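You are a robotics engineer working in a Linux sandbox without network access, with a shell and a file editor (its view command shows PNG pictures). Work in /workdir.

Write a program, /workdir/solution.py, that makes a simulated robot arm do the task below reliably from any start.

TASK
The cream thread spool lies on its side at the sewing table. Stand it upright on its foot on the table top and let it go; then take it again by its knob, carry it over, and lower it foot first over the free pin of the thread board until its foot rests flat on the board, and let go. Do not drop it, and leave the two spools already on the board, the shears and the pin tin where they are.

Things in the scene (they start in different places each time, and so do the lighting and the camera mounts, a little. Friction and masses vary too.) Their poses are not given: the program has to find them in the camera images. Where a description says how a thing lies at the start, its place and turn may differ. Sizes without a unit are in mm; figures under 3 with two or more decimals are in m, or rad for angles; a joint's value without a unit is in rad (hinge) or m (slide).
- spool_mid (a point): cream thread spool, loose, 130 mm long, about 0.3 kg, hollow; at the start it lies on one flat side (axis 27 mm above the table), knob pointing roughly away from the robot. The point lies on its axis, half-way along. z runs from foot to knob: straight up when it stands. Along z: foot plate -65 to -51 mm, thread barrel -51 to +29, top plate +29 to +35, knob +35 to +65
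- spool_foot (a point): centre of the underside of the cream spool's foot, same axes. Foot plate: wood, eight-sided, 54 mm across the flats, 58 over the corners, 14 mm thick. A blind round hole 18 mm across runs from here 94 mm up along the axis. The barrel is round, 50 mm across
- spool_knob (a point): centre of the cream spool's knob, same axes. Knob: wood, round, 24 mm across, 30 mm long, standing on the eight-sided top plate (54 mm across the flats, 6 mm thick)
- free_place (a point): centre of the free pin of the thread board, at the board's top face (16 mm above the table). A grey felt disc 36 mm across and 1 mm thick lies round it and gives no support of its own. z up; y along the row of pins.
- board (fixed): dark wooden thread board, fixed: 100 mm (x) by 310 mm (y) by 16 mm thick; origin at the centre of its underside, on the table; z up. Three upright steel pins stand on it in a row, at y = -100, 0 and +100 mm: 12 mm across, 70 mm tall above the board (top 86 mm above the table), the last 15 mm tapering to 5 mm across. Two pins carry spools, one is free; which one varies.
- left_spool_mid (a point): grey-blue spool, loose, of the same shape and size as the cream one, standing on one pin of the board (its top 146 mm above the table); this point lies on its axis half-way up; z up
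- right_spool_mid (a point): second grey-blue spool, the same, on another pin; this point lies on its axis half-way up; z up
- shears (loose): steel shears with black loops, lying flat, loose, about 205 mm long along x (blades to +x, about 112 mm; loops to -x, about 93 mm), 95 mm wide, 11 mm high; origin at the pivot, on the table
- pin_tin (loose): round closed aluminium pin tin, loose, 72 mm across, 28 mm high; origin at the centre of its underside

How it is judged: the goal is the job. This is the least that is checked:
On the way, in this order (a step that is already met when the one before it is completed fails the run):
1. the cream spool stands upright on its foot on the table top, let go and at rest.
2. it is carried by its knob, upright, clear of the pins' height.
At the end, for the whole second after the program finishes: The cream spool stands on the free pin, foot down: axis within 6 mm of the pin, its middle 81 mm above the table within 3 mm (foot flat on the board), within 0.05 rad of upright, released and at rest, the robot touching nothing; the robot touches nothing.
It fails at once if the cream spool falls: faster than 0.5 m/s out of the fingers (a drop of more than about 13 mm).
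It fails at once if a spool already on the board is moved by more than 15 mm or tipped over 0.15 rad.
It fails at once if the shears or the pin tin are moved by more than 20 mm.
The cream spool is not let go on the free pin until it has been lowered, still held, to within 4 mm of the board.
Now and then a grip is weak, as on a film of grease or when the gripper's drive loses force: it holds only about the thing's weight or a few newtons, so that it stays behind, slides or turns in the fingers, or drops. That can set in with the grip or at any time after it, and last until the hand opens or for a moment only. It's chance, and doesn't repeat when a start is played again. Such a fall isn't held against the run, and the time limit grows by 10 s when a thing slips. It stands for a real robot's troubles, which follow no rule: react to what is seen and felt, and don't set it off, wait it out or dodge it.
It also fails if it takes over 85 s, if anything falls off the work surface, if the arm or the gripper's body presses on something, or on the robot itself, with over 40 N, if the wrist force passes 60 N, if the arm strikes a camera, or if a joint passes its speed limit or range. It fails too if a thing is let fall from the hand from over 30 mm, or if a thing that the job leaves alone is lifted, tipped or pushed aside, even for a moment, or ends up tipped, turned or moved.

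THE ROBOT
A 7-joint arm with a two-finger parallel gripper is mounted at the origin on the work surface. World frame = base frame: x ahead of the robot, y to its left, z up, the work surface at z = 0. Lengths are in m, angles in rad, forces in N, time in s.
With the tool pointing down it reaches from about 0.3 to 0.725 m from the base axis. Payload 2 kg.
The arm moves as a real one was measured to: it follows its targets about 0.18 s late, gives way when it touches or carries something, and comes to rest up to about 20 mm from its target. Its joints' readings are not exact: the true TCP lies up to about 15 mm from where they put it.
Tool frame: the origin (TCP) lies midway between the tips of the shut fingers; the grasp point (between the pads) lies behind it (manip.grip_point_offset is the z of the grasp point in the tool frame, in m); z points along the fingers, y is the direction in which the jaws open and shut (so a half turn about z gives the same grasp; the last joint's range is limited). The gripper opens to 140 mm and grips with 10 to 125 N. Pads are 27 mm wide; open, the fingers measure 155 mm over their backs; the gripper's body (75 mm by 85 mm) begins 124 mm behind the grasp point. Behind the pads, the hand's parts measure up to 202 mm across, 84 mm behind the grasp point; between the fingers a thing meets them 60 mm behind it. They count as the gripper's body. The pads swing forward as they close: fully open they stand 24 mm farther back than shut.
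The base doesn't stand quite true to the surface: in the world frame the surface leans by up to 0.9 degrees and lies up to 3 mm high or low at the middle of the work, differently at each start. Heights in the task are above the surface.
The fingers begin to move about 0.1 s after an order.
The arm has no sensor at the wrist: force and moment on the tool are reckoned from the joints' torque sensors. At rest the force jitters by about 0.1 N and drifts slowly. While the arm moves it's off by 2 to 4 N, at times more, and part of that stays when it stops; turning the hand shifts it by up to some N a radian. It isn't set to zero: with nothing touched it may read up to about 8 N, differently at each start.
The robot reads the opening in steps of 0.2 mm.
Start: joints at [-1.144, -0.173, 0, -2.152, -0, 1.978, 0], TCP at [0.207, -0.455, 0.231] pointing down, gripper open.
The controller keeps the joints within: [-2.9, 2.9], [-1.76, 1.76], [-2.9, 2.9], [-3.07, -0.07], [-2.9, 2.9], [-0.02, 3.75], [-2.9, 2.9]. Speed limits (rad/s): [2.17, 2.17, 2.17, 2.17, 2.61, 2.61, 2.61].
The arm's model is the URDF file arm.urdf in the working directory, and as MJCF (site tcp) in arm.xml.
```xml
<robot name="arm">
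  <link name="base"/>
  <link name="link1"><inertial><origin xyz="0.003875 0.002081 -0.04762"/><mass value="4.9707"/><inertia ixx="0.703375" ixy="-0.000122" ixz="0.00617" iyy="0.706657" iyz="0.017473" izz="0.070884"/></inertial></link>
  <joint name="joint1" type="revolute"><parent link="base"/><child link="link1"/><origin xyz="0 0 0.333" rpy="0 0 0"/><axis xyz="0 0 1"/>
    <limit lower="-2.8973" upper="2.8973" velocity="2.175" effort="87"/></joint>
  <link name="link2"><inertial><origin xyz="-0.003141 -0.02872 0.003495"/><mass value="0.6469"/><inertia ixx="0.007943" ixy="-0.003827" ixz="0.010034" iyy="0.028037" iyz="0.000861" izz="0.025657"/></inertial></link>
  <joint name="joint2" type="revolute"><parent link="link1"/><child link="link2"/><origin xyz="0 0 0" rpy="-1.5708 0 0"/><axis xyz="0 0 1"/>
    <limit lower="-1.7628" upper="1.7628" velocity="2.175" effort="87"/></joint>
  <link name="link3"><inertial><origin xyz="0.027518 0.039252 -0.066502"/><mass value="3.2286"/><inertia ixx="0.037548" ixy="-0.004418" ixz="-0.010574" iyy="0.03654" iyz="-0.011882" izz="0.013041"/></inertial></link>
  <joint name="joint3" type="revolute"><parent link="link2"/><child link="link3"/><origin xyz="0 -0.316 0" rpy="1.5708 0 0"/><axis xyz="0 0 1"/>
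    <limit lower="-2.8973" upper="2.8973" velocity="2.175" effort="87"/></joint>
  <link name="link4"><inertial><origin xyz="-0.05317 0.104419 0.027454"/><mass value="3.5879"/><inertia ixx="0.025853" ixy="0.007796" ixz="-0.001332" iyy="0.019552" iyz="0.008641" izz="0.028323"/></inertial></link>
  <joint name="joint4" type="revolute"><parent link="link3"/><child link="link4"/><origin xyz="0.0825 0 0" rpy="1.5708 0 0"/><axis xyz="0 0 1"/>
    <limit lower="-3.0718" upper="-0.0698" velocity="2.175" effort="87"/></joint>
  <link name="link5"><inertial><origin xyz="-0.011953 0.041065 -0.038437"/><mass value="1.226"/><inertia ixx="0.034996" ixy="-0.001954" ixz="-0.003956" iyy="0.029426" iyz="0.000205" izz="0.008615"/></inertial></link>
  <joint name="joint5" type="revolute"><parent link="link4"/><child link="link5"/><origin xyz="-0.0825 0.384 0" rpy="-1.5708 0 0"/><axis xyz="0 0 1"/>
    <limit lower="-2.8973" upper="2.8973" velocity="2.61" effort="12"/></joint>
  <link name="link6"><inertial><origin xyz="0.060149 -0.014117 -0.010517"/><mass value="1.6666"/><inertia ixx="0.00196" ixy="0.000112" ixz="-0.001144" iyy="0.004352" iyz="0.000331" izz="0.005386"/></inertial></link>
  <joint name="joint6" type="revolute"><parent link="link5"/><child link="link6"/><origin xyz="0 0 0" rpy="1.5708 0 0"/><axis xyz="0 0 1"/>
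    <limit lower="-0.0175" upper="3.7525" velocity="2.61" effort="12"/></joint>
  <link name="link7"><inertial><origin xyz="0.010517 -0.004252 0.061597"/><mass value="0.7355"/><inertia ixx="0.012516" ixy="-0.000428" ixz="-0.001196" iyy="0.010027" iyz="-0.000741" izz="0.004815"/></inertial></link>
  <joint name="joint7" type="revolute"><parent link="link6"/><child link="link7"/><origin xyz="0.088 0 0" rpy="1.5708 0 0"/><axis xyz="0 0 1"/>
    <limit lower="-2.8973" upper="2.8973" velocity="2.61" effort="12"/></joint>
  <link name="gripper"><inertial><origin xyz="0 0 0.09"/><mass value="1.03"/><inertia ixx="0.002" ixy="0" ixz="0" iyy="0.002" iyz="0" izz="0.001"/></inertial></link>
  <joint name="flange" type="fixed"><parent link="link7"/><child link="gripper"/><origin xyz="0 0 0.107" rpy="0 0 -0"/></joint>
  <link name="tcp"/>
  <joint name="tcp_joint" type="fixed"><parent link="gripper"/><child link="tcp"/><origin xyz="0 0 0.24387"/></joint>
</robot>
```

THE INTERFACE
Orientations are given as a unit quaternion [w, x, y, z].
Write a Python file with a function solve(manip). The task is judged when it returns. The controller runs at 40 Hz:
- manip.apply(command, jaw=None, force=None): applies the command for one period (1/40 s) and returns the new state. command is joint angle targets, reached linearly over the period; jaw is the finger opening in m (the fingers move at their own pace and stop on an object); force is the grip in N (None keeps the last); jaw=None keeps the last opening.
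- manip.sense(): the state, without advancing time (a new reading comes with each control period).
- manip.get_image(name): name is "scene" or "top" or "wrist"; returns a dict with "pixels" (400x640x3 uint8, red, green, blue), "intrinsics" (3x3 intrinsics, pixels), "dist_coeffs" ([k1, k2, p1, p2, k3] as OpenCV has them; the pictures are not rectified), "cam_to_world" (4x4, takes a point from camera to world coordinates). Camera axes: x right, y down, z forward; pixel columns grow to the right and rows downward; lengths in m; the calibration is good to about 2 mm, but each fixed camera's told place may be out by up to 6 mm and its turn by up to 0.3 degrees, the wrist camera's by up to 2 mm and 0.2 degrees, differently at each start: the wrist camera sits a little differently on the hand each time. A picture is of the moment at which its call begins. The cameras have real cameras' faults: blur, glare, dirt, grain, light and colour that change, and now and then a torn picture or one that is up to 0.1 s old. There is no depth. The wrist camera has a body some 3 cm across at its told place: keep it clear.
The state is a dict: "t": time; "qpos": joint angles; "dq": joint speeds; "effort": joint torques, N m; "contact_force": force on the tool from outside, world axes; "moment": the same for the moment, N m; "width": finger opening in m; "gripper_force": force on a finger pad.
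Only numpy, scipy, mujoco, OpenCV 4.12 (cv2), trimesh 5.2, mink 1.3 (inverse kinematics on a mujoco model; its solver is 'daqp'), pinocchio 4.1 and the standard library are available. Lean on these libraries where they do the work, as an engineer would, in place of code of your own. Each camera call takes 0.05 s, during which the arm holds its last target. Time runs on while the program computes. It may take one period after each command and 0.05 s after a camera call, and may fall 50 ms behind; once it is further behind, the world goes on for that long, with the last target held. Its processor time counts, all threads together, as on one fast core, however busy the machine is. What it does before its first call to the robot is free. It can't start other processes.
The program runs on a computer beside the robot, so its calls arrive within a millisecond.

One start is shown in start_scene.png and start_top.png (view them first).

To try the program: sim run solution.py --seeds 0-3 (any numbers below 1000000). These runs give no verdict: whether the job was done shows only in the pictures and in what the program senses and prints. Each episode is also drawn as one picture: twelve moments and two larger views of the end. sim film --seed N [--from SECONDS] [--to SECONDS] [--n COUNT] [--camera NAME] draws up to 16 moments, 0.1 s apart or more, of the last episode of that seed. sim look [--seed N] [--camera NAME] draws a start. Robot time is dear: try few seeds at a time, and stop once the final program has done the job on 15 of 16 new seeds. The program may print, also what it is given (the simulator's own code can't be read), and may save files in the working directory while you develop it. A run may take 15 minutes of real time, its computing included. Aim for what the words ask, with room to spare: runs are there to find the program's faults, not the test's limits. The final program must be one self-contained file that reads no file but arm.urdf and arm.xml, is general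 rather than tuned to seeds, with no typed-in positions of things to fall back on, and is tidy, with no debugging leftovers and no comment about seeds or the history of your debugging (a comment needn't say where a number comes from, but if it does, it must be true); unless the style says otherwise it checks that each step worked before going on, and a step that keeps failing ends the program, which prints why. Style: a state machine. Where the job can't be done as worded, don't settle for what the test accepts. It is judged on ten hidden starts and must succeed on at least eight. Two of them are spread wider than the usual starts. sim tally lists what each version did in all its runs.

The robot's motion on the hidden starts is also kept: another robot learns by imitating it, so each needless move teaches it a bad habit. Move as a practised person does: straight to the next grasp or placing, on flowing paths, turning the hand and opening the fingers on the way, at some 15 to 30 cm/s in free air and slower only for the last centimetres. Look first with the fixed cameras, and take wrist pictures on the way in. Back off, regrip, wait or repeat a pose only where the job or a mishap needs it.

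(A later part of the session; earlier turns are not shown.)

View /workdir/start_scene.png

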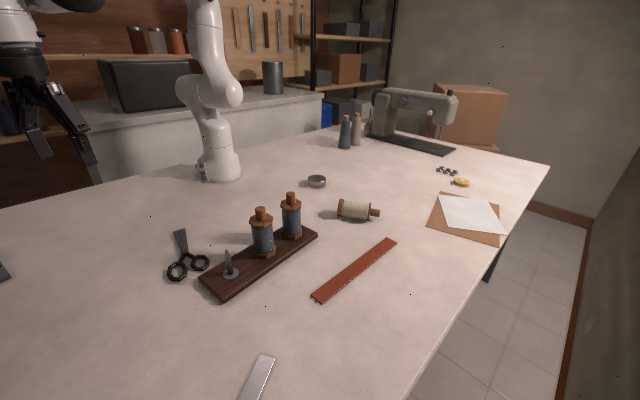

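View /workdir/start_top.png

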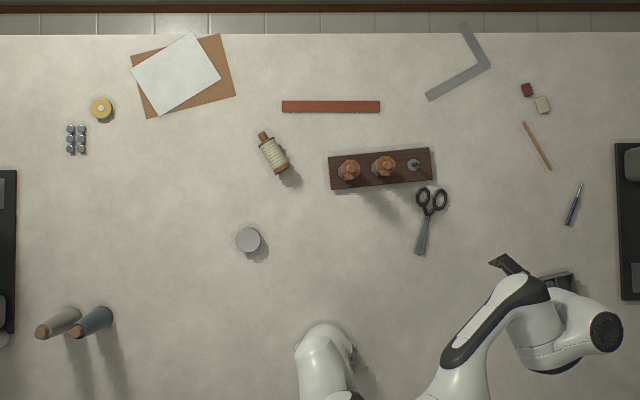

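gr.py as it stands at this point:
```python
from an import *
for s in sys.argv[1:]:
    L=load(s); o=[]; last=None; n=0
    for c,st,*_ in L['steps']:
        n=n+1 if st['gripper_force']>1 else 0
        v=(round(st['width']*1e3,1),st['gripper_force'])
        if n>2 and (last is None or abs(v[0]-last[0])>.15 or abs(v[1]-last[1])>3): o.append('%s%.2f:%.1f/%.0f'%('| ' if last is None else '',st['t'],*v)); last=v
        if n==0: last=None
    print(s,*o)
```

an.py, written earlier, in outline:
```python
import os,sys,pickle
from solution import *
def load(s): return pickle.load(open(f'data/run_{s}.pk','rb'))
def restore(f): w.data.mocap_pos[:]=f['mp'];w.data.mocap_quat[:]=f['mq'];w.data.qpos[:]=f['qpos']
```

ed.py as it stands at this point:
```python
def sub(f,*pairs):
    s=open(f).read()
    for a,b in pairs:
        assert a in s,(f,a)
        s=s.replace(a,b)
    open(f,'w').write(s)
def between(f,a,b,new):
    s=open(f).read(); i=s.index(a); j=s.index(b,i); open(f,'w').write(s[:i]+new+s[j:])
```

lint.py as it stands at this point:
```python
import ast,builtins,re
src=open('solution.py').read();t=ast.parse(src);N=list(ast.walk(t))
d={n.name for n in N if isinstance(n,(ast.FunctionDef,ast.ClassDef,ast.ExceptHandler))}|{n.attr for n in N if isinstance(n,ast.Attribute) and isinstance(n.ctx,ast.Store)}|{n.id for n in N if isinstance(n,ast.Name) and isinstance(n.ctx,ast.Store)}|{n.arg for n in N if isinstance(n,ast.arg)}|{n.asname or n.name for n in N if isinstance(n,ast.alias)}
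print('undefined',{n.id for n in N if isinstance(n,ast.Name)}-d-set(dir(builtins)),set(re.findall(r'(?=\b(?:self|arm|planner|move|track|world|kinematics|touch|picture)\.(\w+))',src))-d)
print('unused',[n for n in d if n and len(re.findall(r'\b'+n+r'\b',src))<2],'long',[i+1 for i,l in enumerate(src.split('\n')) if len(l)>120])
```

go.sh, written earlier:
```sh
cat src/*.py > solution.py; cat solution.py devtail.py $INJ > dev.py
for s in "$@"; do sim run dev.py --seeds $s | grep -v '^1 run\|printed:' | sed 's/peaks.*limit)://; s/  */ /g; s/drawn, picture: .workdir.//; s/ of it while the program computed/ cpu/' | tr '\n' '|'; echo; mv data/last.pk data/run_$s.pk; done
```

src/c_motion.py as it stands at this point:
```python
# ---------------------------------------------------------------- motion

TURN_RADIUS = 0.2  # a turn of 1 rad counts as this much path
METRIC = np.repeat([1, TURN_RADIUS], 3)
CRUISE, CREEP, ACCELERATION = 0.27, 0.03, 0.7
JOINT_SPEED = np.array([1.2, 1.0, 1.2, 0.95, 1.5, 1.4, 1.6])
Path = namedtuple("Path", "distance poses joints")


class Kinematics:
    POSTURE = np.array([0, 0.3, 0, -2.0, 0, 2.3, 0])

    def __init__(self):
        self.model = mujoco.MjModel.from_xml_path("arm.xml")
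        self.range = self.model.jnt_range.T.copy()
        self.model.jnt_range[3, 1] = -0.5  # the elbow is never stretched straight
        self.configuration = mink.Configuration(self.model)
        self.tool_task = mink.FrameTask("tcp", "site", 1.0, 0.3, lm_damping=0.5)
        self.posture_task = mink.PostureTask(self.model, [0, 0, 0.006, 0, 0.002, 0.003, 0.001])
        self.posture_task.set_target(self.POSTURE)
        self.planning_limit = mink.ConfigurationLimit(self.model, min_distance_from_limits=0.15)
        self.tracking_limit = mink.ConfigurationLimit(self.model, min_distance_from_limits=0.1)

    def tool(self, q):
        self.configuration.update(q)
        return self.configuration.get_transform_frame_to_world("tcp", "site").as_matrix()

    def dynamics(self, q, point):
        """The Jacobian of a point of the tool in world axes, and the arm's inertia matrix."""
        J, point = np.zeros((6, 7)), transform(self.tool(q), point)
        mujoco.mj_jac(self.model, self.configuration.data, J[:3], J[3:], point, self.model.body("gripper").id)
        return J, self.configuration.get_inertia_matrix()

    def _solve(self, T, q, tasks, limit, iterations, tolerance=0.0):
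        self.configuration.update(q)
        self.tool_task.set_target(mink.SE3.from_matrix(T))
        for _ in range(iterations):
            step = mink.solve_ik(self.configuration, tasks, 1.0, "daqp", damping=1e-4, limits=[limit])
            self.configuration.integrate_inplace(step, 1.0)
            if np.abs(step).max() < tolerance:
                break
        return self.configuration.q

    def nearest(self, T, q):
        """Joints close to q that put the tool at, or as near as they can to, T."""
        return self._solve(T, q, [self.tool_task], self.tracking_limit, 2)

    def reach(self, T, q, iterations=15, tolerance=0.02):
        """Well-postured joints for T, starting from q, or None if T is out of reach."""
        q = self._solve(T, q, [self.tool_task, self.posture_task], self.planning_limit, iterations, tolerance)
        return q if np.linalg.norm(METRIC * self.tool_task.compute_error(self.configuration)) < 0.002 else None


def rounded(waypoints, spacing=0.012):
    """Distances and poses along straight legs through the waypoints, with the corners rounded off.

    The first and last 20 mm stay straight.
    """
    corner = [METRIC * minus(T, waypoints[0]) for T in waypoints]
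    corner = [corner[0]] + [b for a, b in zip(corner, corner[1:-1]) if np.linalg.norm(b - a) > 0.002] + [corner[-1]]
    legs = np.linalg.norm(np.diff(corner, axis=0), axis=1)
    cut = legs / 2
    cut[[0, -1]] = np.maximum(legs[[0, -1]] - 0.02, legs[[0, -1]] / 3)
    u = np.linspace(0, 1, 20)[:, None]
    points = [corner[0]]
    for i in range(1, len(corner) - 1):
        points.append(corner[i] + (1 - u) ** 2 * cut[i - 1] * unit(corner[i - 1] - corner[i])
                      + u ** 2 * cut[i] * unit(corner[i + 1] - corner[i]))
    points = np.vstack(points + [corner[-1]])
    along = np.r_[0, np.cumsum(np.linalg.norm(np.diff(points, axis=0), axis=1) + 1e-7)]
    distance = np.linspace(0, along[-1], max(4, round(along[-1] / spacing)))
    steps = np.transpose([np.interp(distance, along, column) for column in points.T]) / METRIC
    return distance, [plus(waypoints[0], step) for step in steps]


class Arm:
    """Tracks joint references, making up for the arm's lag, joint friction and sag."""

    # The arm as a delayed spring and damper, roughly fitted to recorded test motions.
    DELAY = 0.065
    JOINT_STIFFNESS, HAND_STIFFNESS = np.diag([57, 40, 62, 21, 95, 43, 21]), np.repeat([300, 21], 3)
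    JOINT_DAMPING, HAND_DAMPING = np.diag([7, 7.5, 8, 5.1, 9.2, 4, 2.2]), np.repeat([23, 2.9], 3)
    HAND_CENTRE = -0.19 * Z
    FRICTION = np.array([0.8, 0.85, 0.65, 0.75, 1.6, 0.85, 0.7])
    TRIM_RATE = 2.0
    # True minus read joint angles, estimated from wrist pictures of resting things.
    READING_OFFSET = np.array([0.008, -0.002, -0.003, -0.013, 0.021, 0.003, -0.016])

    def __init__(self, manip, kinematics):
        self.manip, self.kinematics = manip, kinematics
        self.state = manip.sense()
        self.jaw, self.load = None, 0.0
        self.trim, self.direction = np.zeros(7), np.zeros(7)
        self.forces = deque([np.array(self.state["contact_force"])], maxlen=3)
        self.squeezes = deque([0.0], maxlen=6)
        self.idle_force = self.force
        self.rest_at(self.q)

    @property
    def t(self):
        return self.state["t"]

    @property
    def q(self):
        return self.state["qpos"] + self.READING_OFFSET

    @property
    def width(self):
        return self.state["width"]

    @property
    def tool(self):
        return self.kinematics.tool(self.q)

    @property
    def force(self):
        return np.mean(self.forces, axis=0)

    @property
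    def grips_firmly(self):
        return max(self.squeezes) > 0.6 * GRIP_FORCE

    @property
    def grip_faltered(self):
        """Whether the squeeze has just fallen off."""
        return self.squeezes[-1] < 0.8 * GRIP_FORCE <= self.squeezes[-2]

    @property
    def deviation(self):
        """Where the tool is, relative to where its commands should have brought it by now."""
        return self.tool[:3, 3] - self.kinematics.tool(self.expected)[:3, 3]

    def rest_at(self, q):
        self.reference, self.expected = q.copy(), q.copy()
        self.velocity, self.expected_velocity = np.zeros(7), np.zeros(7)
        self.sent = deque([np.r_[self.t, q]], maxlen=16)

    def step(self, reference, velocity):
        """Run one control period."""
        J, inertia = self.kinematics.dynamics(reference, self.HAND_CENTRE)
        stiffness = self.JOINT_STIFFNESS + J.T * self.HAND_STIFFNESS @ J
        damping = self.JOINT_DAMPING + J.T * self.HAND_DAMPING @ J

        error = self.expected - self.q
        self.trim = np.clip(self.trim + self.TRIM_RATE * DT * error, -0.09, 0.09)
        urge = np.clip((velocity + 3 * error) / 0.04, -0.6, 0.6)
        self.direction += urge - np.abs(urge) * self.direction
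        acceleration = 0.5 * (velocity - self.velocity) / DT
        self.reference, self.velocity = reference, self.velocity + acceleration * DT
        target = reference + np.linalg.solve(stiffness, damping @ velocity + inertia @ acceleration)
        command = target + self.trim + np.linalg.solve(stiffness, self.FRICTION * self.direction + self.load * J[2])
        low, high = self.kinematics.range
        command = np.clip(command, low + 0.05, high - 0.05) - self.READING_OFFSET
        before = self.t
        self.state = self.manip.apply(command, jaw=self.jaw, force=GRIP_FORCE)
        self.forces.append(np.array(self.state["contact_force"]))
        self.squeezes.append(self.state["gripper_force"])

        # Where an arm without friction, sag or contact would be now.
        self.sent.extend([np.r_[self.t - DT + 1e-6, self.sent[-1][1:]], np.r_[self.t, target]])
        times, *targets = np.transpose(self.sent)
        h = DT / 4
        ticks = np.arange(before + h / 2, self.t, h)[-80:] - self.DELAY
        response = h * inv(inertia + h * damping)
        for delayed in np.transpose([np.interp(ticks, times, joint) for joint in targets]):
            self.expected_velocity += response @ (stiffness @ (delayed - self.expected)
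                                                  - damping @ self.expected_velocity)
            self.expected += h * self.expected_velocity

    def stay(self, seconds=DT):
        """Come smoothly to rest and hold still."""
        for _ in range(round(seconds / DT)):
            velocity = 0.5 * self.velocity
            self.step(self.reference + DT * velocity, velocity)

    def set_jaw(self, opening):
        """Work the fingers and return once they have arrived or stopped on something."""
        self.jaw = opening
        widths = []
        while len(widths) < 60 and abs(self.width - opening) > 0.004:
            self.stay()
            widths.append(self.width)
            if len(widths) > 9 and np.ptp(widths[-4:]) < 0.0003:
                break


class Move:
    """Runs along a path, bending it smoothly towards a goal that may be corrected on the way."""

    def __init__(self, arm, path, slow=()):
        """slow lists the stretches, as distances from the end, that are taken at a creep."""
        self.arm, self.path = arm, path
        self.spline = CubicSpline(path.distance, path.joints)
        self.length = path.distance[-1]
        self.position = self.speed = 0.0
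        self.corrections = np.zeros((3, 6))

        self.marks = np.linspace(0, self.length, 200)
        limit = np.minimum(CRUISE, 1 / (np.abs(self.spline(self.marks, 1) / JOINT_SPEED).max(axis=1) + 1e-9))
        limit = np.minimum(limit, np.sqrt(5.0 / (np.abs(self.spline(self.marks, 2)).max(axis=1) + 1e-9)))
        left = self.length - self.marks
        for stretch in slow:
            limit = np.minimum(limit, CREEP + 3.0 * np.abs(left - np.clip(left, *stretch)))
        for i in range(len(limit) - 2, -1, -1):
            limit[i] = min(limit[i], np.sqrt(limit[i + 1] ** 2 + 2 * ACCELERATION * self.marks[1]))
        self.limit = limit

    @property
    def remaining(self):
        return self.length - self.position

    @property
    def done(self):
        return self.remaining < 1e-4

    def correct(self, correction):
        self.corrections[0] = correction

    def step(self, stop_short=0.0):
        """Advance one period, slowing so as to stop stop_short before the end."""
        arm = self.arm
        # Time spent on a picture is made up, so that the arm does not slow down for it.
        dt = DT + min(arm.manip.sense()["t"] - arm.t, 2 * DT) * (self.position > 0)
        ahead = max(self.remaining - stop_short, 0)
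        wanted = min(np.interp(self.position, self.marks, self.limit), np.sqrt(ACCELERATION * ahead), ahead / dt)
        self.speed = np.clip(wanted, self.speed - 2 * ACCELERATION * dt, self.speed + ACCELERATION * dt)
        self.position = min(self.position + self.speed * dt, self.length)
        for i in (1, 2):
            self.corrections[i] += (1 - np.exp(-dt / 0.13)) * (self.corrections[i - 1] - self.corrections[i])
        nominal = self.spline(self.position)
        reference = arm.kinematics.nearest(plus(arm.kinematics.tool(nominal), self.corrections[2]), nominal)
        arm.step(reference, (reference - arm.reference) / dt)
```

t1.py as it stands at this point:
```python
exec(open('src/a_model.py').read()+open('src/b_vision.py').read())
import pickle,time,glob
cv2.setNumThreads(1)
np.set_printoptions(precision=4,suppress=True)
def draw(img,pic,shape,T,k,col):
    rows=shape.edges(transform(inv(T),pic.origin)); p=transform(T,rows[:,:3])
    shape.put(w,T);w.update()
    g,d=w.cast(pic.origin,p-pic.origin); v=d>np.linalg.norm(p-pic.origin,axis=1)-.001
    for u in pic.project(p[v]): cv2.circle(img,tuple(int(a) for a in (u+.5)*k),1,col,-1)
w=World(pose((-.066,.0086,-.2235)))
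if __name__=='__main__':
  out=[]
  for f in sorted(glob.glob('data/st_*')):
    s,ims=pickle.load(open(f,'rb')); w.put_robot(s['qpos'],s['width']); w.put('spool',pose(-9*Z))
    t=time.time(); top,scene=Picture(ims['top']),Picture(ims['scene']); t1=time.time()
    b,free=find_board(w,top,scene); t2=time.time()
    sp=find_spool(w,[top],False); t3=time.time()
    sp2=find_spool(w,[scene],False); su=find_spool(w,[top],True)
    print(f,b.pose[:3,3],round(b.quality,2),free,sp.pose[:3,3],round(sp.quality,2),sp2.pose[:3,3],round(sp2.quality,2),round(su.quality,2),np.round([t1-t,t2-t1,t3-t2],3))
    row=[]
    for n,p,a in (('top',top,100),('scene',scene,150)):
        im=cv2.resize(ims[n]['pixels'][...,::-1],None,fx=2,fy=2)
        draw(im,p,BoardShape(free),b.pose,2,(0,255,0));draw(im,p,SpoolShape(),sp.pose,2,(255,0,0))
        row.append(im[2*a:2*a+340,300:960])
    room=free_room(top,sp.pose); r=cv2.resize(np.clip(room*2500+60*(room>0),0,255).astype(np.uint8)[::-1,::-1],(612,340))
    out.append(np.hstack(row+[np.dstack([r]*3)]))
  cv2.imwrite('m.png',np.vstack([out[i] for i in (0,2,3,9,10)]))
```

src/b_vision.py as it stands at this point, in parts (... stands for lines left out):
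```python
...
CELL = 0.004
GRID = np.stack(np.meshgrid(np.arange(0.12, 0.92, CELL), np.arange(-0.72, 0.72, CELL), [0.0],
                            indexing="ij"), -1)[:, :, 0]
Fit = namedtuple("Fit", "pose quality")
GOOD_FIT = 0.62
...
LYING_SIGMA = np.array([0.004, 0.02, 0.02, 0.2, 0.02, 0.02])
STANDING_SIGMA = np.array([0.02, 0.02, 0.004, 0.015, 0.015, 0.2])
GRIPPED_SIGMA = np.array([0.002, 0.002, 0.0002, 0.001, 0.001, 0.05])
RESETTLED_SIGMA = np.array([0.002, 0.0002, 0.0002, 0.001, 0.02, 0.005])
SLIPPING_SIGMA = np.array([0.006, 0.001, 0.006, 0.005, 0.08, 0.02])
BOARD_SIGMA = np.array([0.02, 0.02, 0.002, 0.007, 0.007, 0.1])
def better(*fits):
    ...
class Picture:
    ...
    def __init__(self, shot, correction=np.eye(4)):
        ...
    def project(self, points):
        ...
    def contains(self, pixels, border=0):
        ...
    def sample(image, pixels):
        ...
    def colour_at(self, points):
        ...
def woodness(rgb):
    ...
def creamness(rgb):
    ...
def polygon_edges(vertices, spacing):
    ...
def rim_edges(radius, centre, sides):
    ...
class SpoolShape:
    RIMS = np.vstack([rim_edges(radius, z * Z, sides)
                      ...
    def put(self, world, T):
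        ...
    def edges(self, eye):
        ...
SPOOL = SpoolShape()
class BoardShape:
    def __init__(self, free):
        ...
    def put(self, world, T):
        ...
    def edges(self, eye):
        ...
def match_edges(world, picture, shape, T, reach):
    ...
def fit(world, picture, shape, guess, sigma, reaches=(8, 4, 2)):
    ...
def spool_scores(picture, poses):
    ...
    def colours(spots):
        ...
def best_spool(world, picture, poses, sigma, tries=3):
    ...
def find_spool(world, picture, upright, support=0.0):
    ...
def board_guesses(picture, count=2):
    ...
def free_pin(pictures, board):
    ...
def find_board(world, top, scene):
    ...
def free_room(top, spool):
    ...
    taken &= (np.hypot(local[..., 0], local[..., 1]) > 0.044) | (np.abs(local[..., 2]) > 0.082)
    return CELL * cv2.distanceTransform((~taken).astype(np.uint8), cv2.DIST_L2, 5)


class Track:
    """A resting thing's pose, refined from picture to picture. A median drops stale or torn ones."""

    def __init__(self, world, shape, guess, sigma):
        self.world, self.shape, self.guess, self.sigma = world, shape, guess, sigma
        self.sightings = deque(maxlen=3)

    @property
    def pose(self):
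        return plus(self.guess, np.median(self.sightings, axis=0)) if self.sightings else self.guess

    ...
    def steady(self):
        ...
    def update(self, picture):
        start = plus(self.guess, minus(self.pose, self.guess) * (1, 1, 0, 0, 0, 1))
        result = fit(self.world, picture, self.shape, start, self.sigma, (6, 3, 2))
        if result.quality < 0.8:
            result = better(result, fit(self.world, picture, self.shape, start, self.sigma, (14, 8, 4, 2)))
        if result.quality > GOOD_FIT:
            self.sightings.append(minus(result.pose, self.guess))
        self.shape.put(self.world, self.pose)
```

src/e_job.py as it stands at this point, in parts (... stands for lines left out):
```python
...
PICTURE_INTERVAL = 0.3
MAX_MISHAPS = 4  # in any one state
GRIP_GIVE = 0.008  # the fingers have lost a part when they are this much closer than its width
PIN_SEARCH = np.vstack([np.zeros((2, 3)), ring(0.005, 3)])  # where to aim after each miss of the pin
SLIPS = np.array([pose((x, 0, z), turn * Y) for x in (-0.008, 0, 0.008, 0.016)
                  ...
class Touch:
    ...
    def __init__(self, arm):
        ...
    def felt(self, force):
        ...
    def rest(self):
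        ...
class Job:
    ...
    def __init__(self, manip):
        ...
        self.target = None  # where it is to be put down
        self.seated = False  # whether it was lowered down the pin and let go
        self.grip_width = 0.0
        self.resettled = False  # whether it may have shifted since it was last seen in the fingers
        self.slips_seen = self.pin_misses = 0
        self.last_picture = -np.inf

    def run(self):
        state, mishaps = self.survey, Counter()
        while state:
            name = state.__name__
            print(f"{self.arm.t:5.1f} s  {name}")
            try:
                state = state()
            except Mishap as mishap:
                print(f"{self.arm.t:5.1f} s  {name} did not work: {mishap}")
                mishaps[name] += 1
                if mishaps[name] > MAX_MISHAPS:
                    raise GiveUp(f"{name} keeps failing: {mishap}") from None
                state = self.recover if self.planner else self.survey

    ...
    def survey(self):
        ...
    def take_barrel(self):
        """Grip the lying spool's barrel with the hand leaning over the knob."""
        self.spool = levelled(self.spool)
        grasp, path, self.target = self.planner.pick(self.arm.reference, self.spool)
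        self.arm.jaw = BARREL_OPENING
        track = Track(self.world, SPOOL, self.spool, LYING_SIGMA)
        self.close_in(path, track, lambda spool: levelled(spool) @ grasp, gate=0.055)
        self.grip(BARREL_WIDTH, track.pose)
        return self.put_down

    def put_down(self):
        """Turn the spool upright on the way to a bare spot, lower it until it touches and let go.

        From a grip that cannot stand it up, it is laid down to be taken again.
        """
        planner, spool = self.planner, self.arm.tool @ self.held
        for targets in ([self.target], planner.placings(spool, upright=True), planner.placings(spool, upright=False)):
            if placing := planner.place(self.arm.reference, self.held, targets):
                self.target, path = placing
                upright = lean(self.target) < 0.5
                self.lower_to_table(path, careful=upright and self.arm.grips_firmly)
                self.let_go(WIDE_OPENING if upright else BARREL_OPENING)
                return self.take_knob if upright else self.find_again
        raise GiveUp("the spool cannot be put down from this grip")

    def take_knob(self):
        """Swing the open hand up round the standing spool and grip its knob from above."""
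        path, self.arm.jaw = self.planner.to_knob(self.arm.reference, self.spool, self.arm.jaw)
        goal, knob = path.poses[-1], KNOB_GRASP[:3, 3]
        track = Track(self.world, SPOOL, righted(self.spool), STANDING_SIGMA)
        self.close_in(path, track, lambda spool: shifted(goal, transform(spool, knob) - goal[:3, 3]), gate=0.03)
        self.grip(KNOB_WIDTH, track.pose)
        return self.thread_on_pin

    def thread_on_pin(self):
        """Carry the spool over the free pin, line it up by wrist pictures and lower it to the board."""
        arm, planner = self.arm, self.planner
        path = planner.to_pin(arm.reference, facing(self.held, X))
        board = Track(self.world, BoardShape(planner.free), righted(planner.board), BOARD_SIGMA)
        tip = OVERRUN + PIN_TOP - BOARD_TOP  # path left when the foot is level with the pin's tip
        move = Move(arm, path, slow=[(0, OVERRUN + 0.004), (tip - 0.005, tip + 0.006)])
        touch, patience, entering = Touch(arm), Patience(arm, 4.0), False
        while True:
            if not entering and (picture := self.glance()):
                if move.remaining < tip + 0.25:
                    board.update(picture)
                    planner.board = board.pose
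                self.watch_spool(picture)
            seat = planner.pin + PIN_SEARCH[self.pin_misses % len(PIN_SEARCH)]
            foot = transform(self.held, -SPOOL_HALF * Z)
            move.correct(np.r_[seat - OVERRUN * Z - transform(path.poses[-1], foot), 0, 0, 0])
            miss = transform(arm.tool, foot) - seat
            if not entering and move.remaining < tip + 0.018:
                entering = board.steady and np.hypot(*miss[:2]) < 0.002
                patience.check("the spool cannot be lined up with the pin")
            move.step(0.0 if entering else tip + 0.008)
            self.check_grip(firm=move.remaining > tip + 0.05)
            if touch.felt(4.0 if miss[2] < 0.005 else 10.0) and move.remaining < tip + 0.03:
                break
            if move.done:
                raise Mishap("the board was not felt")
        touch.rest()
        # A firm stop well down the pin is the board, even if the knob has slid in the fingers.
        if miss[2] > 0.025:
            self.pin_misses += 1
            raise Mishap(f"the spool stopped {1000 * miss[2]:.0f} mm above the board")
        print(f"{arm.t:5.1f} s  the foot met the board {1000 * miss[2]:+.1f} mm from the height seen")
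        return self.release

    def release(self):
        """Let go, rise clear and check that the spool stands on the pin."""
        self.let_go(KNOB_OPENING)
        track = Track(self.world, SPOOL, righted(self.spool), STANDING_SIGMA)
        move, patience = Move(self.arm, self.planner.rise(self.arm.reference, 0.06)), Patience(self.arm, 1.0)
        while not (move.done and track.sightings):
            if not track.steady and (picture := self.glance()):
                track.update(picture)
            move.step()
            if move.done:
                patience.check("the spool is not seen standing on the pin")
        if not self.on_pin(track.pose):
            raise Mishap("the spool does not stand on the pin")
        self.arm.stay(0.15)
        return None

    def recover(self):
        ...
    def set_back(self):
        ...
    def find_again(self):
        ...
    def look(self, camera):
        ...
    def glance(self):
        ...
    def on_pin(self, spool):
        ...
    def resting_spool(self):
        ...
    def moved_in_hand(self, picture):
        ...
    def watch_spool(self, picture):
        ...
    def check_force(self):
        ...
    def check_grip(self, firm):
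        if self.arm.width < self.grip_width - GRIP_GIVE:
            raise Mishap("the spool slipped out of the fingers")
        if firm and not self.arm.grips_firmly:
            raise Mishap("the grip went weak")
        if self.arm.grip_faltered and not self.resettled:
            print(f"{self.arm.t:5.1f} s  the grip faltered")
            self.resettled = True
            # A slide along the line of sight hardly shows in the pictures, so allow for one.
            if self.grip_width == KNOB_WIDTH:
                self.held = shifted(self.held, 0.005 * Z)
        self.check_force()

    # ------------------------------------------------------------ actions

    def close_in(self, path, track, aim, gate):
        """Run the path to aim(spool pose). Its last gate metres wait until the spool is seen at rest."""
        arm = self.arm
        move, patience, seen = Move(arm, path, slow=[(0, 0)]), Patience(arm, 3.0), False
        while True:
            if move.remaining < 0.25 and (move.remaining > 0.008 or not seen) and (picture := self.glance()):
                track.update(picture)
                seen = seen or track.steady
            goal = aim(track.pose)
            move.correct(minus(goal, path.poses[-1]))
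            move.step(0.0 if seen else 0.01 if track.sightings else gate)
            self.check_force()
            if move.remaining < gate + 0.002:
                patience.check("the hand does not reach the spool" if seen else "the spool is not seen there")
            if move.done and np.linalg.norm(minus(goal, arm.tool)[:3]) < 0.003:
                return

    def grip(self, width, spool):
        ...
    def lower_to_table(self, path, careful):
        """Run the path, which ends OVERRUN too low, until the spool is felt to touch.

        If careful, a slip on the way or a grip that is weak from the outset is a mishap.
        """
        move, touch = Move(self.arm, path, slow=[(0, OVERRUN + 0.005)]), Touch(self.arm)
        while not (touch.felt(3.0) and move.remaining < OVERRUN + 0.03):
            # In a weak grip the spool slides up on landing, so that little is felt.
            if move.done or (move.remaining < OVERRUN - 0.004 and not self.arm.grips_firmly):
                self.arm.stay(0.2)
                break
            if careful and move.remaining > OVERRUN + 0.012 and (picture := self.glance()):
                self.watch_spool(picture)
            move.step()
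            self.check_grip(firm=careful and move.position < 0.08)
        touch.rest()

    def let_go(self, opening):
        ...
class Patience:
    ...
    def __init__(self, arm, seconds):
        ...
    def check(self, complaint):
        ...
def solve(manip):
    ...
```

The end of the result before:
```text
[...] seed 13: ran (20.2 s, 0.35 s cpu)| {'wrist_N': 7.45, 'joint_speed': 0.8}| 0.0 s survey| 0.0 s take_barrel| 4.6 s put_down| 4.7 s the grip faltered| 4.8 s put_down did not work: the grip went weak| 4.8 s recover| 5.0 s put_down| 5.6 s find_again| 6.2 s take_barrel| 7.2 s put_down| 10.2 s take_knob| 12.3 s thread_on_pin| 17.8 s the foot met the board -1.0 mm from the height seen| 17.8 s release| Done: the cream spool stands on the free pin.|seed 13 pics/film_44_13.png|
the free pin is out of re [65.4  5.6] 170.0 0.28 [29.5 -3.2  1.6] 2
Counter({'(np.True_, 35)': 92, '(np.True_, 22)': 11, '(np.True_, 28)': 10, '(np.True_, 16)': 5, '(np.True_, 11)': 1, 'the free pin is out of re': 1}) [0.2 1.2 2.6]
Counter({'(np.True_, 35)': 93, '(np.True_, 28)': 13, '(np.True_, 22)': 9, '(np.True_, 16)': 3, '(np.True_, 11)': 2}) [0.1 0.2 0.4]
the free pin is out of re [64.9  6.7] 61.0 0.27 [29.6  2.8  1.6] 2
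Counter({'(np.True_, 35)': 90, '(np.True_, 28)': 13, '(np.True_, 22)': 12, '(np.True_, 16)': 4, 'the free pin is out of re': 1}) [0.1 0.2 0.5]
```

```bash
cd /workdir; python an.py 12 f 6 9.6 | uniq -w 5; python an.py 12 m 6.1 7.1 4; python an.py 12 f 12 20 | cut -c1-110|tail -4; python gr.py 12; python - <<'E'
from an import *
B=pose((.296+.1*np.sin(.6),.028-.1*np.cos(.6),0),.6*Z); P=Planner(w,k,np.ones(GRID.shape[:2]),B,2)
for z in (.3,.2,.1):
    q=k.reach(pose((.296,.028,z),.6*Z)@pose(rotvec=np.pi*X),k.POSTURE); print(q,P.clear(q,.024,None,.02),min((w.gap(a,b),w.names[a],w.names[b]) for a in P.hand for b in P.trunk))
E
```

```text
6.16 wrist None q0.75 [431.3 128.8 100. ] [ 8.1 -7.  56.3] | hand [  6.5  -0.1 -14.4] [ 49.3   0.  -29.3]
7.06 wrist None q0.18 [412.1 139.5  82.3] [ 0.2 -0.3 57.3] | hand [ -5.6  -0.4 -47.7] [ 47.4  -0.  -32.1]
7.38 wrist None q0.64 [421.8 131.5  67.9] [ 0.3 -0.6 57.3] | hand [ -4.8  -1.5 -26.2] [ 45.2  -0.1 -35.3]
7.71 wrist None q0.84 [420.8 131.5  65. ] [-0.9  0.2 57.3] | hand [-17.4  -0.9  -2.1] [ 29.7   0.1 -49. ]
8.03 wrist None q0.80 [420.5 132.5  66.2] [-1.3  0.7 57.3] | hand [-9.1 -0.1 17.4] [ 14.5  -0.  -55.4]
8.36 wrist None q0.78 [420.3 132.6  69.1] [-0.9  0.3 57.3] | hand [-5.4  0.8 34.5] [  3.1  -0.2 -57.2]
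9.16 wrist None q0.69 [421.  132.2  66.2] [-0.7  0.6 57.3] | hand [ 0.7  0.1 40.8] [ -1.1   0.  -57.3]
9.48 wrist None q0.72 [422.9 132.1  78.7] [-0.3  0.2 57.3] | hand [ 1.2  0.1 41.3] [ -0.6   0.1 -57.3]
6.11 [435.2 129.1  90.8] v142 [-0.6  0.3  1. ] 0.3° [ 3.3  3.5 -1.4] 47.0 60
6.26 [436.4 116.8  75.2] v95 [ 0.4 -1.1  0.4] 0.5° [-0.1  1.9 -1.6] 56.7 0
6.36 [439.6 112.7  70.5] v55 [ 1.8 -1.8  2.4] 0.6° [ 0.9  1.7 -1.1] 59.1 0
6.46 [442.3 111.1  67.2] v40 [ 2.9 -1.2  4.2] 0.6° [ 3.6  2.  -0.3] 59.1 1
6.56 [442.6 111.   63.3] v49 [ 3.  -0.2  4.9] 0.4° [1.9 0.8 0.2] 59.1 0
6.66 [441.6 110.6  59.4] v26 [ 2.4 -0.1  4.9] 0.4° [ 1.3  0.1 10.3] 50.5 60
6.76 [441.9 110.3  60. ] v5 [-0.   0.1  0. ] 0.1° [1.  1.1 7.9] 49.6 59
6.86 [442.2 110.4  60.1] v10 [0.3 0.2 0.1] 0.2° [2.9 2.  0.4] 53.6 0
6.96 [442.1 110.2  59.9] v3 [ 0.2  0.  -0. ] 0.2° [2.9 1.3 0.9] 78.3 0
7.06 [442.3 109.7  59.9] v7 [ 0.4 -0.5 -0. ] 0.2° [3.  1.7 0.7] 102.8 0
14.46 wrist None q0.45 [ 472.5 -348.3   85.3] [-1.   0.5 57.3] | hand [-1.3 -2.  55.4] [ -1.9  -0.1 -57.3]
14.46 wrist None q0.46 [ 472.6 -347.8   85.5] [-0.8  0.1 57.3] | hand [-1.3 -2.5 55.2] [ -1.6   0.3 -57.3]
14.76 wrist None q0.47 [ 474.1 -347.7   84.7] [-1.1  0.1 57.3] | hand [ 2.7 -2.7 98.5] [ -2.    0.3 -57.3]
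14.76 wrist None q0.49 [ 474.2 -347.7   84.4] [-1.1  0.1 57.3] | hand [ 2.7 -2.7 98.7] [ -2.    0.3 -57.3]
12 | 4.23:47.0/60 | 6.68:49.8/59 6.73:49.6/59 | 9.11:20.5/60
[ 0.1 -0.8 -0.  -2.5 -0.   1.7 -0.5] True (0.1, ['camera', 'robot', '9'], ['link1', 'robot', '0'])
[ 0.1 -0.8  0.  -2.8  0.   1.9 -0.5] True (0.1, ['camera', 'robot', '9'], ['link1', 'robot', '0'])
None True (0.1, ['camera', 'robot', '9'], ['link1', 'robot', '0'])
/workdir/solution.py:839: RuntimeWarning: invalid value encountered in cast
  cells = np.round((points[..., :2] - GRID[0, 0, :2]) / CELL).astype(int)
```

```bash
cd /workdir; python - <<'E'
from ed import *
sub('src/c_motion.py',("        self.model.jnt_range[3, 1] = -0.5  # the elbow is never stretched straight\n","        self.model.jnt_range[3] -= (0.03, 0.43)  # the elbow may fold far, but is never stretched straight\n"))
sub('src/b_vision.py',("shape, guess, sigma):\n        self.world, self.shape, self.guess, self.sigma = world, shape, guess, sigma\n","shape, guess, sigma, good=GOOD_FIT):\n        self.world, self.shape, self.guess, self.sigma, self.good = world, shape, guess, sigma, good\n"),("        if result.quality > GOOD_FIT:\n            self.sightings","        if result.quality > self.good:\n            self.sightings"))
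sub('src/e_job.py',("STANDING_SIGMA)\n        move, patience","STANDING_SIGMA, good=0.5)\n        move, patience"),("4.0 if miss[2] < 0.005 else 10.0","4.0 if miss[2] < 0.005 else 8.0"))
E
bash go.sh 100 101 102 103; cat > sp.py <<'E'
from an import *
S=sys.argv[1:]; im=np.full((190*len(S),1700,3),255,np.uint8)
for n,s in enumerate(S):
    L=load(s); t=np.array([x[1]['t'] for x in L['steps']]); P=np.array([k.tool(x[1]['qpos']+Arm.READING_OFFSET)[:3,3] for x in L['steps']]); V=np.array([k.dynamics(x[1]['qpos'],0*Z)[0]@x[1]['dq'] for x in L['steps']]); y=190*n+180
    for v,c in ((np.linalg.norm(V[:,:3],axis=1)*500,(0,0,255)),(np.linalg.norm(V[:,3:],axis=1)*100,(0,170,255)),(P[:,2]*500,(255,0,0)),(np.array([x[1]['width'] for x in L['steps']])*500,(0,150,0)),(t*0,(0,0,0)),(t*0+150,(200,200,200))): cv2.polylines(im,[np.int32(np.c_[t*75,y-v])],0,c,1,16)
    cv2.polylines(im,[np.int32(np.c_[1480-P[:,1]*400,y-P[:,2]*400])],0,(0,0,0),1,16); cv2.putText(im,s,(5,y-155),0,.6,0)
cv2.imwrite('m.png',im)
E
python sp.py 100 101 102 103
```

View /workdir/m.png

```text
seed 100: ran (15.67 s, 0.07 s cpu)| {'wrist_N': 4.3, 'joint_speed': 0.81}| 0.0 s survey| 0.0 s take_barrel| 3.4 s put_down| 6.7 s take_knob| 8.8 s thread_on_pin| 13.2 s the foot met the board -0.6 mm from the height seen| 13.2 s release| Done: the cream spool stands on the free pin.|seed 100 pics/film_45_100.png|
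seed 101: ran (16.32 s, 0.12 s cpu)| {'wrist_N': 5.69, 'joint_speed': 0.8}| 0.0 s survey| 0.0 s take_barrel| 4.3 s put_down| 8.0 s take_knob| 10.1 s thread_on_pin| 13.9 s the foot met the board +1.1 mm from the height seen| 13.9 s release| Done: the cream spool stands on the free pin.|seed 101 pics/film_46_101.png|
seed 102: ran (15.36 s, 0.11 s cpu)| {'wrist_N': 6.78, 'joint_speed': 0.81}| 0.0 s survey| 0.0 s take_barrel| 3.0 s put_down| 6.8 s take_knob| 8.9 s thread_on_pin| 12.9 s the foot met the board -5.0 mm from the height seen| 12.9 s release| Done: the cream spool stands on the free pin.|seed 102 pics/film_47_102.png|
seed 103: ran (17.05 s, 0.1 s cpu)| {'wrist_N': 6.12, 'joint_speed': 0.82}| 0.0 s survey| 0.0 s take_barrel| 4.0 s put_down| 5.2 s the grip faltered| 7.7 s take_knob| 9.8 s thread_on_pin| 14.6 s the foot met the board -1.3 mm from the height seen| 14.6 s release| Done: the cream spool stands on the free pin.|seed 103 pics/film_48_103.png|
```

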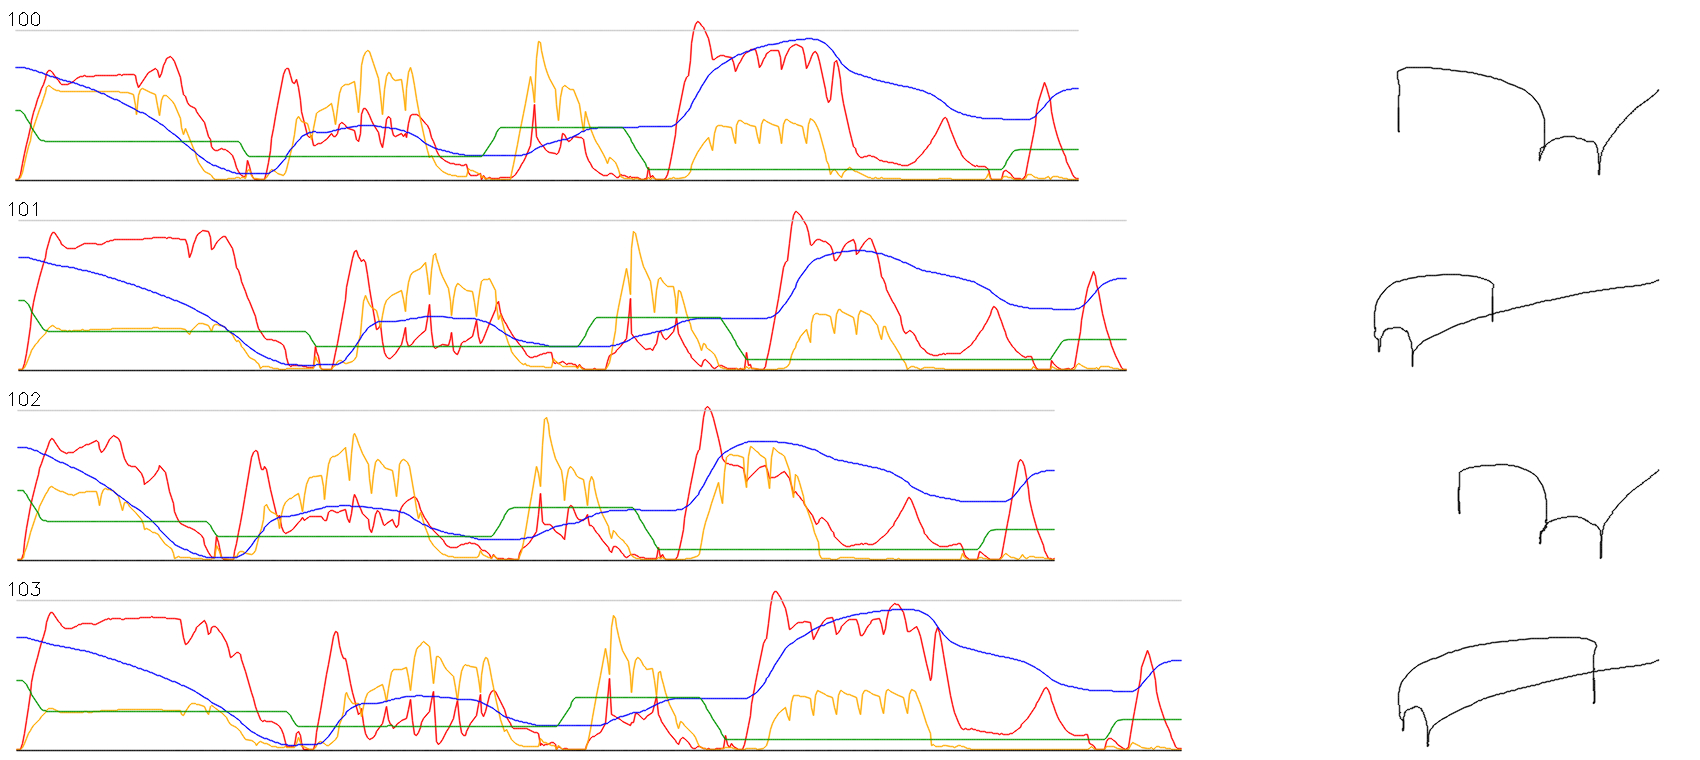

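```bash
cd /workdir; python - <<'E'
from ed import *
sub('src/c_motion.py',("0.95, 1.5, 1.4, 1.6]","0.95, 1.4, 1.4, 1.45]"))
sub('src/e_job.py',("""            if not entering and (picture := self.glance()):
                if move.remaining < tip + 0.25:
""","""            near = move.remaining < tip + 0.2
            if (near or self.resettled) and not entering and (picture := self.glance()):
                if near:
"""),("            if careful and move.remaining > OVERRUN + 0.012 and (picture","            near = 0.012 < move.remaining - OVERRUN < 0.07\n            if careful and (near or self.resettled) and (picture"),
("aim, gate):","aim, sight, gate):"),('''"""Run the path to aim(spool pose). Its last gate metres wait until the spool is seen at rest."""''','''"""Run the path to aim(spool pose), looking over its last sight metres.

        The hand enters the last gate metres only once the spool is seen.
        """'''),("move.remaining < 0.25 and","move.remaining < sight and"),("gate=0.055","sight=0.2, gate=0.055"),
("        self.close_in(path, track, lambda spool: shifted(goal, transform(spool, knob) - goal[:3, 3]), gate=0.03)","        self.close_in(path, track, lambda spool: shifted(goal, transform(spool, knob) - goal[:3, 3]),\n                      sight=0.13, gate=0.03)"),
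("        touch.rest()\n\n    def let_go","        touch.rest()\n        self.say(f\"put down with its middle at {1000 * (self.arm.tool @ self.held)[2, 3]:.0f} mm\")\n\n    def let_go"),
('print(f"{self.arm.t:5.1f} s  {name}")','self.say(name)'),('print(f"{self.arm.t:5.1f} s  the grip faltered")','self.say("the grip faltered")'),('print(f"{self.arm.t:5.1f} s  ','self.say(f"'),('print(f"{arm.t:5.1f} s  ','self.say(f"'),
("    def run(self):",'    def say(self, text):\n        print(f"{self.arm.t:5.1f} s  {text}")\n\n    def run(self):'),
("                return self.take_knob if upright else self.find_again\n","                if not upright:\n                    return self.find_again\n                self.spool[2, 3] = np.clip(self.spool[2, 3], SPOOL_HALF - 0.005, SPOOL_HALF + 0.005)\n                return self.take_knob\n"))
E
bash go.sh; python lint.py; python - <<'E'
from an import *
import glob
np.set_printoptions(precision=2)
spots = np.vstack([ring(0.013, 12) + BOARD_TOP * Z, ring(0.018, 24) + (BOARD_TOP + 0.1) * Z])
for f in sorted(glob.glob('data/run_*')):
    L=pickle.load(open(f,'rb')); w.put_robot(L['ims'][0][1]['qpos'],.14); w.put('spool',pose(-9*Z)); top,sc=[Picture(x[2]) for x in L['ims'][:2]]; b,free=find_board(w,top,sc); w.put_board(b.pose,free)
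    r=np.array([[np.mean(p.colour_at(transform(b.pose,spots+y*Y))@(1,0,-1)) for y in PIN_Y] for p in (top,sc)])
    Q={}
    for g in L['fits']:
        n,st,_=L['ims'][g['im']]; ph='board' if g['free'] is not None else 'knob' if st['width']>.1 else 'barrel' if st['width']>.07 else 'end' if st['width']>.052 else None
        if n=='wrist' and ph: d=Q.setdefault(ph,{}); d[g['im']]=max(d.get(g['im'],0),g['q'])
    print(f[9:-3],'%.2f %.2f %.2f'%(b.quality,find_spool(w,top,0).quality,find_spool(w,sc,0).quality),np.delete(r,free,1).min(1)-r[:,free],{a:round(float(sorted(d.values())[-2:][0]),2) for a,d in Q.items()})
E
bash go.sh 104 105 38 47; python sp.py 104 105 38 47
```

View /workdir/m.png

```text
undefined set() {'xml'}
unused [] long []
0 0.95 1.00 0.97 [0.12 0.16] {'barrel': 0.74, 'knob': 0.9, 'board': 0.98, 'end': 0.77}
1 0.98 0.92 0.97 [0.2  0.18] {'barrel': 0.83, 'knob': 0.84, 'board': 0.95, 'end': 0.66}
10 0.99 1.00 0.92 [0.27 0.18] {'barrel': 0.94, 'knob': 0.92, 'board': 0.92, 'end': 0.81}
100 0.85 0.99 0.94 [0.22 0.08] {'barrel': 0.93, 'knob': 0.86, 'board': 0.91, 'end': 0.82}
101 0.98 0.98 0.98 [0.2  0.16] {'barrel': 0.71, 'knob': 0.85, 'board': 0.86, 'end': 0.72}
102 0.96 1.00 0.96 [0.21 0.2 ] {'barrel': 0.8, 'knob': 0.91, 'board': 0.83, 'end': 0.78}
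103 0.80 0.99 0.95 [0.13 0.07] {'barrel': 0.88, 'knob': 0.83, 'board': 0.91, 'end': 0.77}
11 0.98 1.00 0.94 [0.24 0.2 ] {'barrel': 0.9, 'knob': 0.93, 'board': 0.93, 'end': 0.79}
12 0.95 0.96 0.97 [0.2  0.19] {'barrel': 0.8, 'knob': 0.8, 'board': 0.83, 'end': 0.49}
13 0.95 0.98 0.98 [0.15 0.2 ] {'barrel': 0.83, 'end': 0.83, 'knob': 0.87, 'board': 0.94}
2 0.99 0.99 0.95 [0.23 0.2 ] {'barrel': 0.88, 'knob': 0.93, 'board': 0.93, 'end': 0.82}
22 0.96 1.00 0.86 [0.2  0.22] {'barrel': 0.74, 'knob': 0.8, 'board': 0.8, 'end': 0.73}
3 0.95 1.00 0.92 [0.13 0.14] {'barrel': 0.78, 'knob': 0.87, 'board': 0.99, 'end': 0.71}
36 0.99 0.96 0.98 [0.08 0.2 ] {'barrel': 0.84, 'knob': 0.8, 'board': 0.87, 'end': 0.79}
39 0.97 1.00 0.94 [0.06 0.16] {'barrel': 0.79, 'knob': 0.89, 'board': 0.92, 'end': 0.76}
4 0.93 0.99 0.97 [0.19 0.16] {'barrel': 0.79, 'knob': 0.86, 'board': 0.99, 'end': 0.81}
5 0.93 0.93 0.93 [0.2  0.21] {'barrel': 0.71, 'knob': 0.75, 'board': 0.84, 'end': 0.57}
6 0.92 1.00 0.95 [0.22 0.2 ] {'barrel': 0.92, 'knob': 0.91, 'board': 0.87, 'end': 0.74}
63 0.97 1.00 0.97 [0.16 0.08] {'barrel': 0.91, 'end': 0.86, 'knob': 0.9, 'board': 0.91}
7 0.97 0.99 0.97 [0.12 0.12] {'barrel': 0.95, 'knob': 0.95, 'board': 0.93, 'end': 0.82}
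8 0.89 1.00 0.96 [0.13 0.08] {'barrel': 0.95, 'knob': 0.93, 'board': 0.82, 'end': 0.77}
9 0.97 0.91 0.99 [0.16 0.21] {'barrel': 0.81, 'knob': 0.75, 'board': 0.89, 'end': 0.89}
seed 104: ran (16.1 s, 0.2 s cpu)| {'wrist_N': 5.56, 'joint_speed': 0.64}| 0.0 s survey| 0.0 s take_barrel| 3.4 s put_down| 7.0 s put down with its middle at 63 mm| 7.4 s take_knob| 9.5 s thread_on_pin| 13.7 s the foot met the board -1.0 mm from the height seen| 13.7 s release| Done: the cream spool stands on the free pin.|seed 104 pics/film_49_104.png|
seed 105: ran (16.22 s, 0.12 s cpu)| {'wrist_N': 5.1, 'joint_speed': 0.67}| 0.0 s survey| 0.0 s take_barrel| 3.5 s put_down| 6.7 s put down with its middle at 67 mm| 7.1 s take_knob| 9.2 s thread_on_pin| 13.8 s the foot met the board +1.2 mm from the height seen| 13.8 s release| Done: the cream spool stands on the free pin.|seed 105 pics/film_50_105.png|
seed 38: ran (15.92 s, 0.14 s cpu)| {'wrist_N': 5.66, 'joint_speed': 0.67}| 0.0 s survey| 0.0 s take_barrel| 3.0 s put_down| 3.5 s the grip faltered| 6.1 s put down with its middle at 70 mm| 6.4 s take_knob| 8.6 s thread_on_pin| 13.2 s the foot met the board -0.6 mm from the height seen| 13.2 s release| Done: the cream spool stands on the free pin.|seed 38 pics/film_51_38.png|
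seed 47: ran (16.5 s, 0.12 s cpu)| {'wrist_N': 6.05, 'joint_speed': 0.66}| 0.0 s survey| 0.0 s take_barrel| 4.1 s put_down| 7.2 s put down with its middle at 63 mm| 7.6 s take_knob| 9.5 s thread_on_pin| 14.1 s the foot met the board -3.0 mm from the height seen| 14.1 s release| Done: the cream spool stands on the free pin.|seed 47 pics/film_52_47.png|
```

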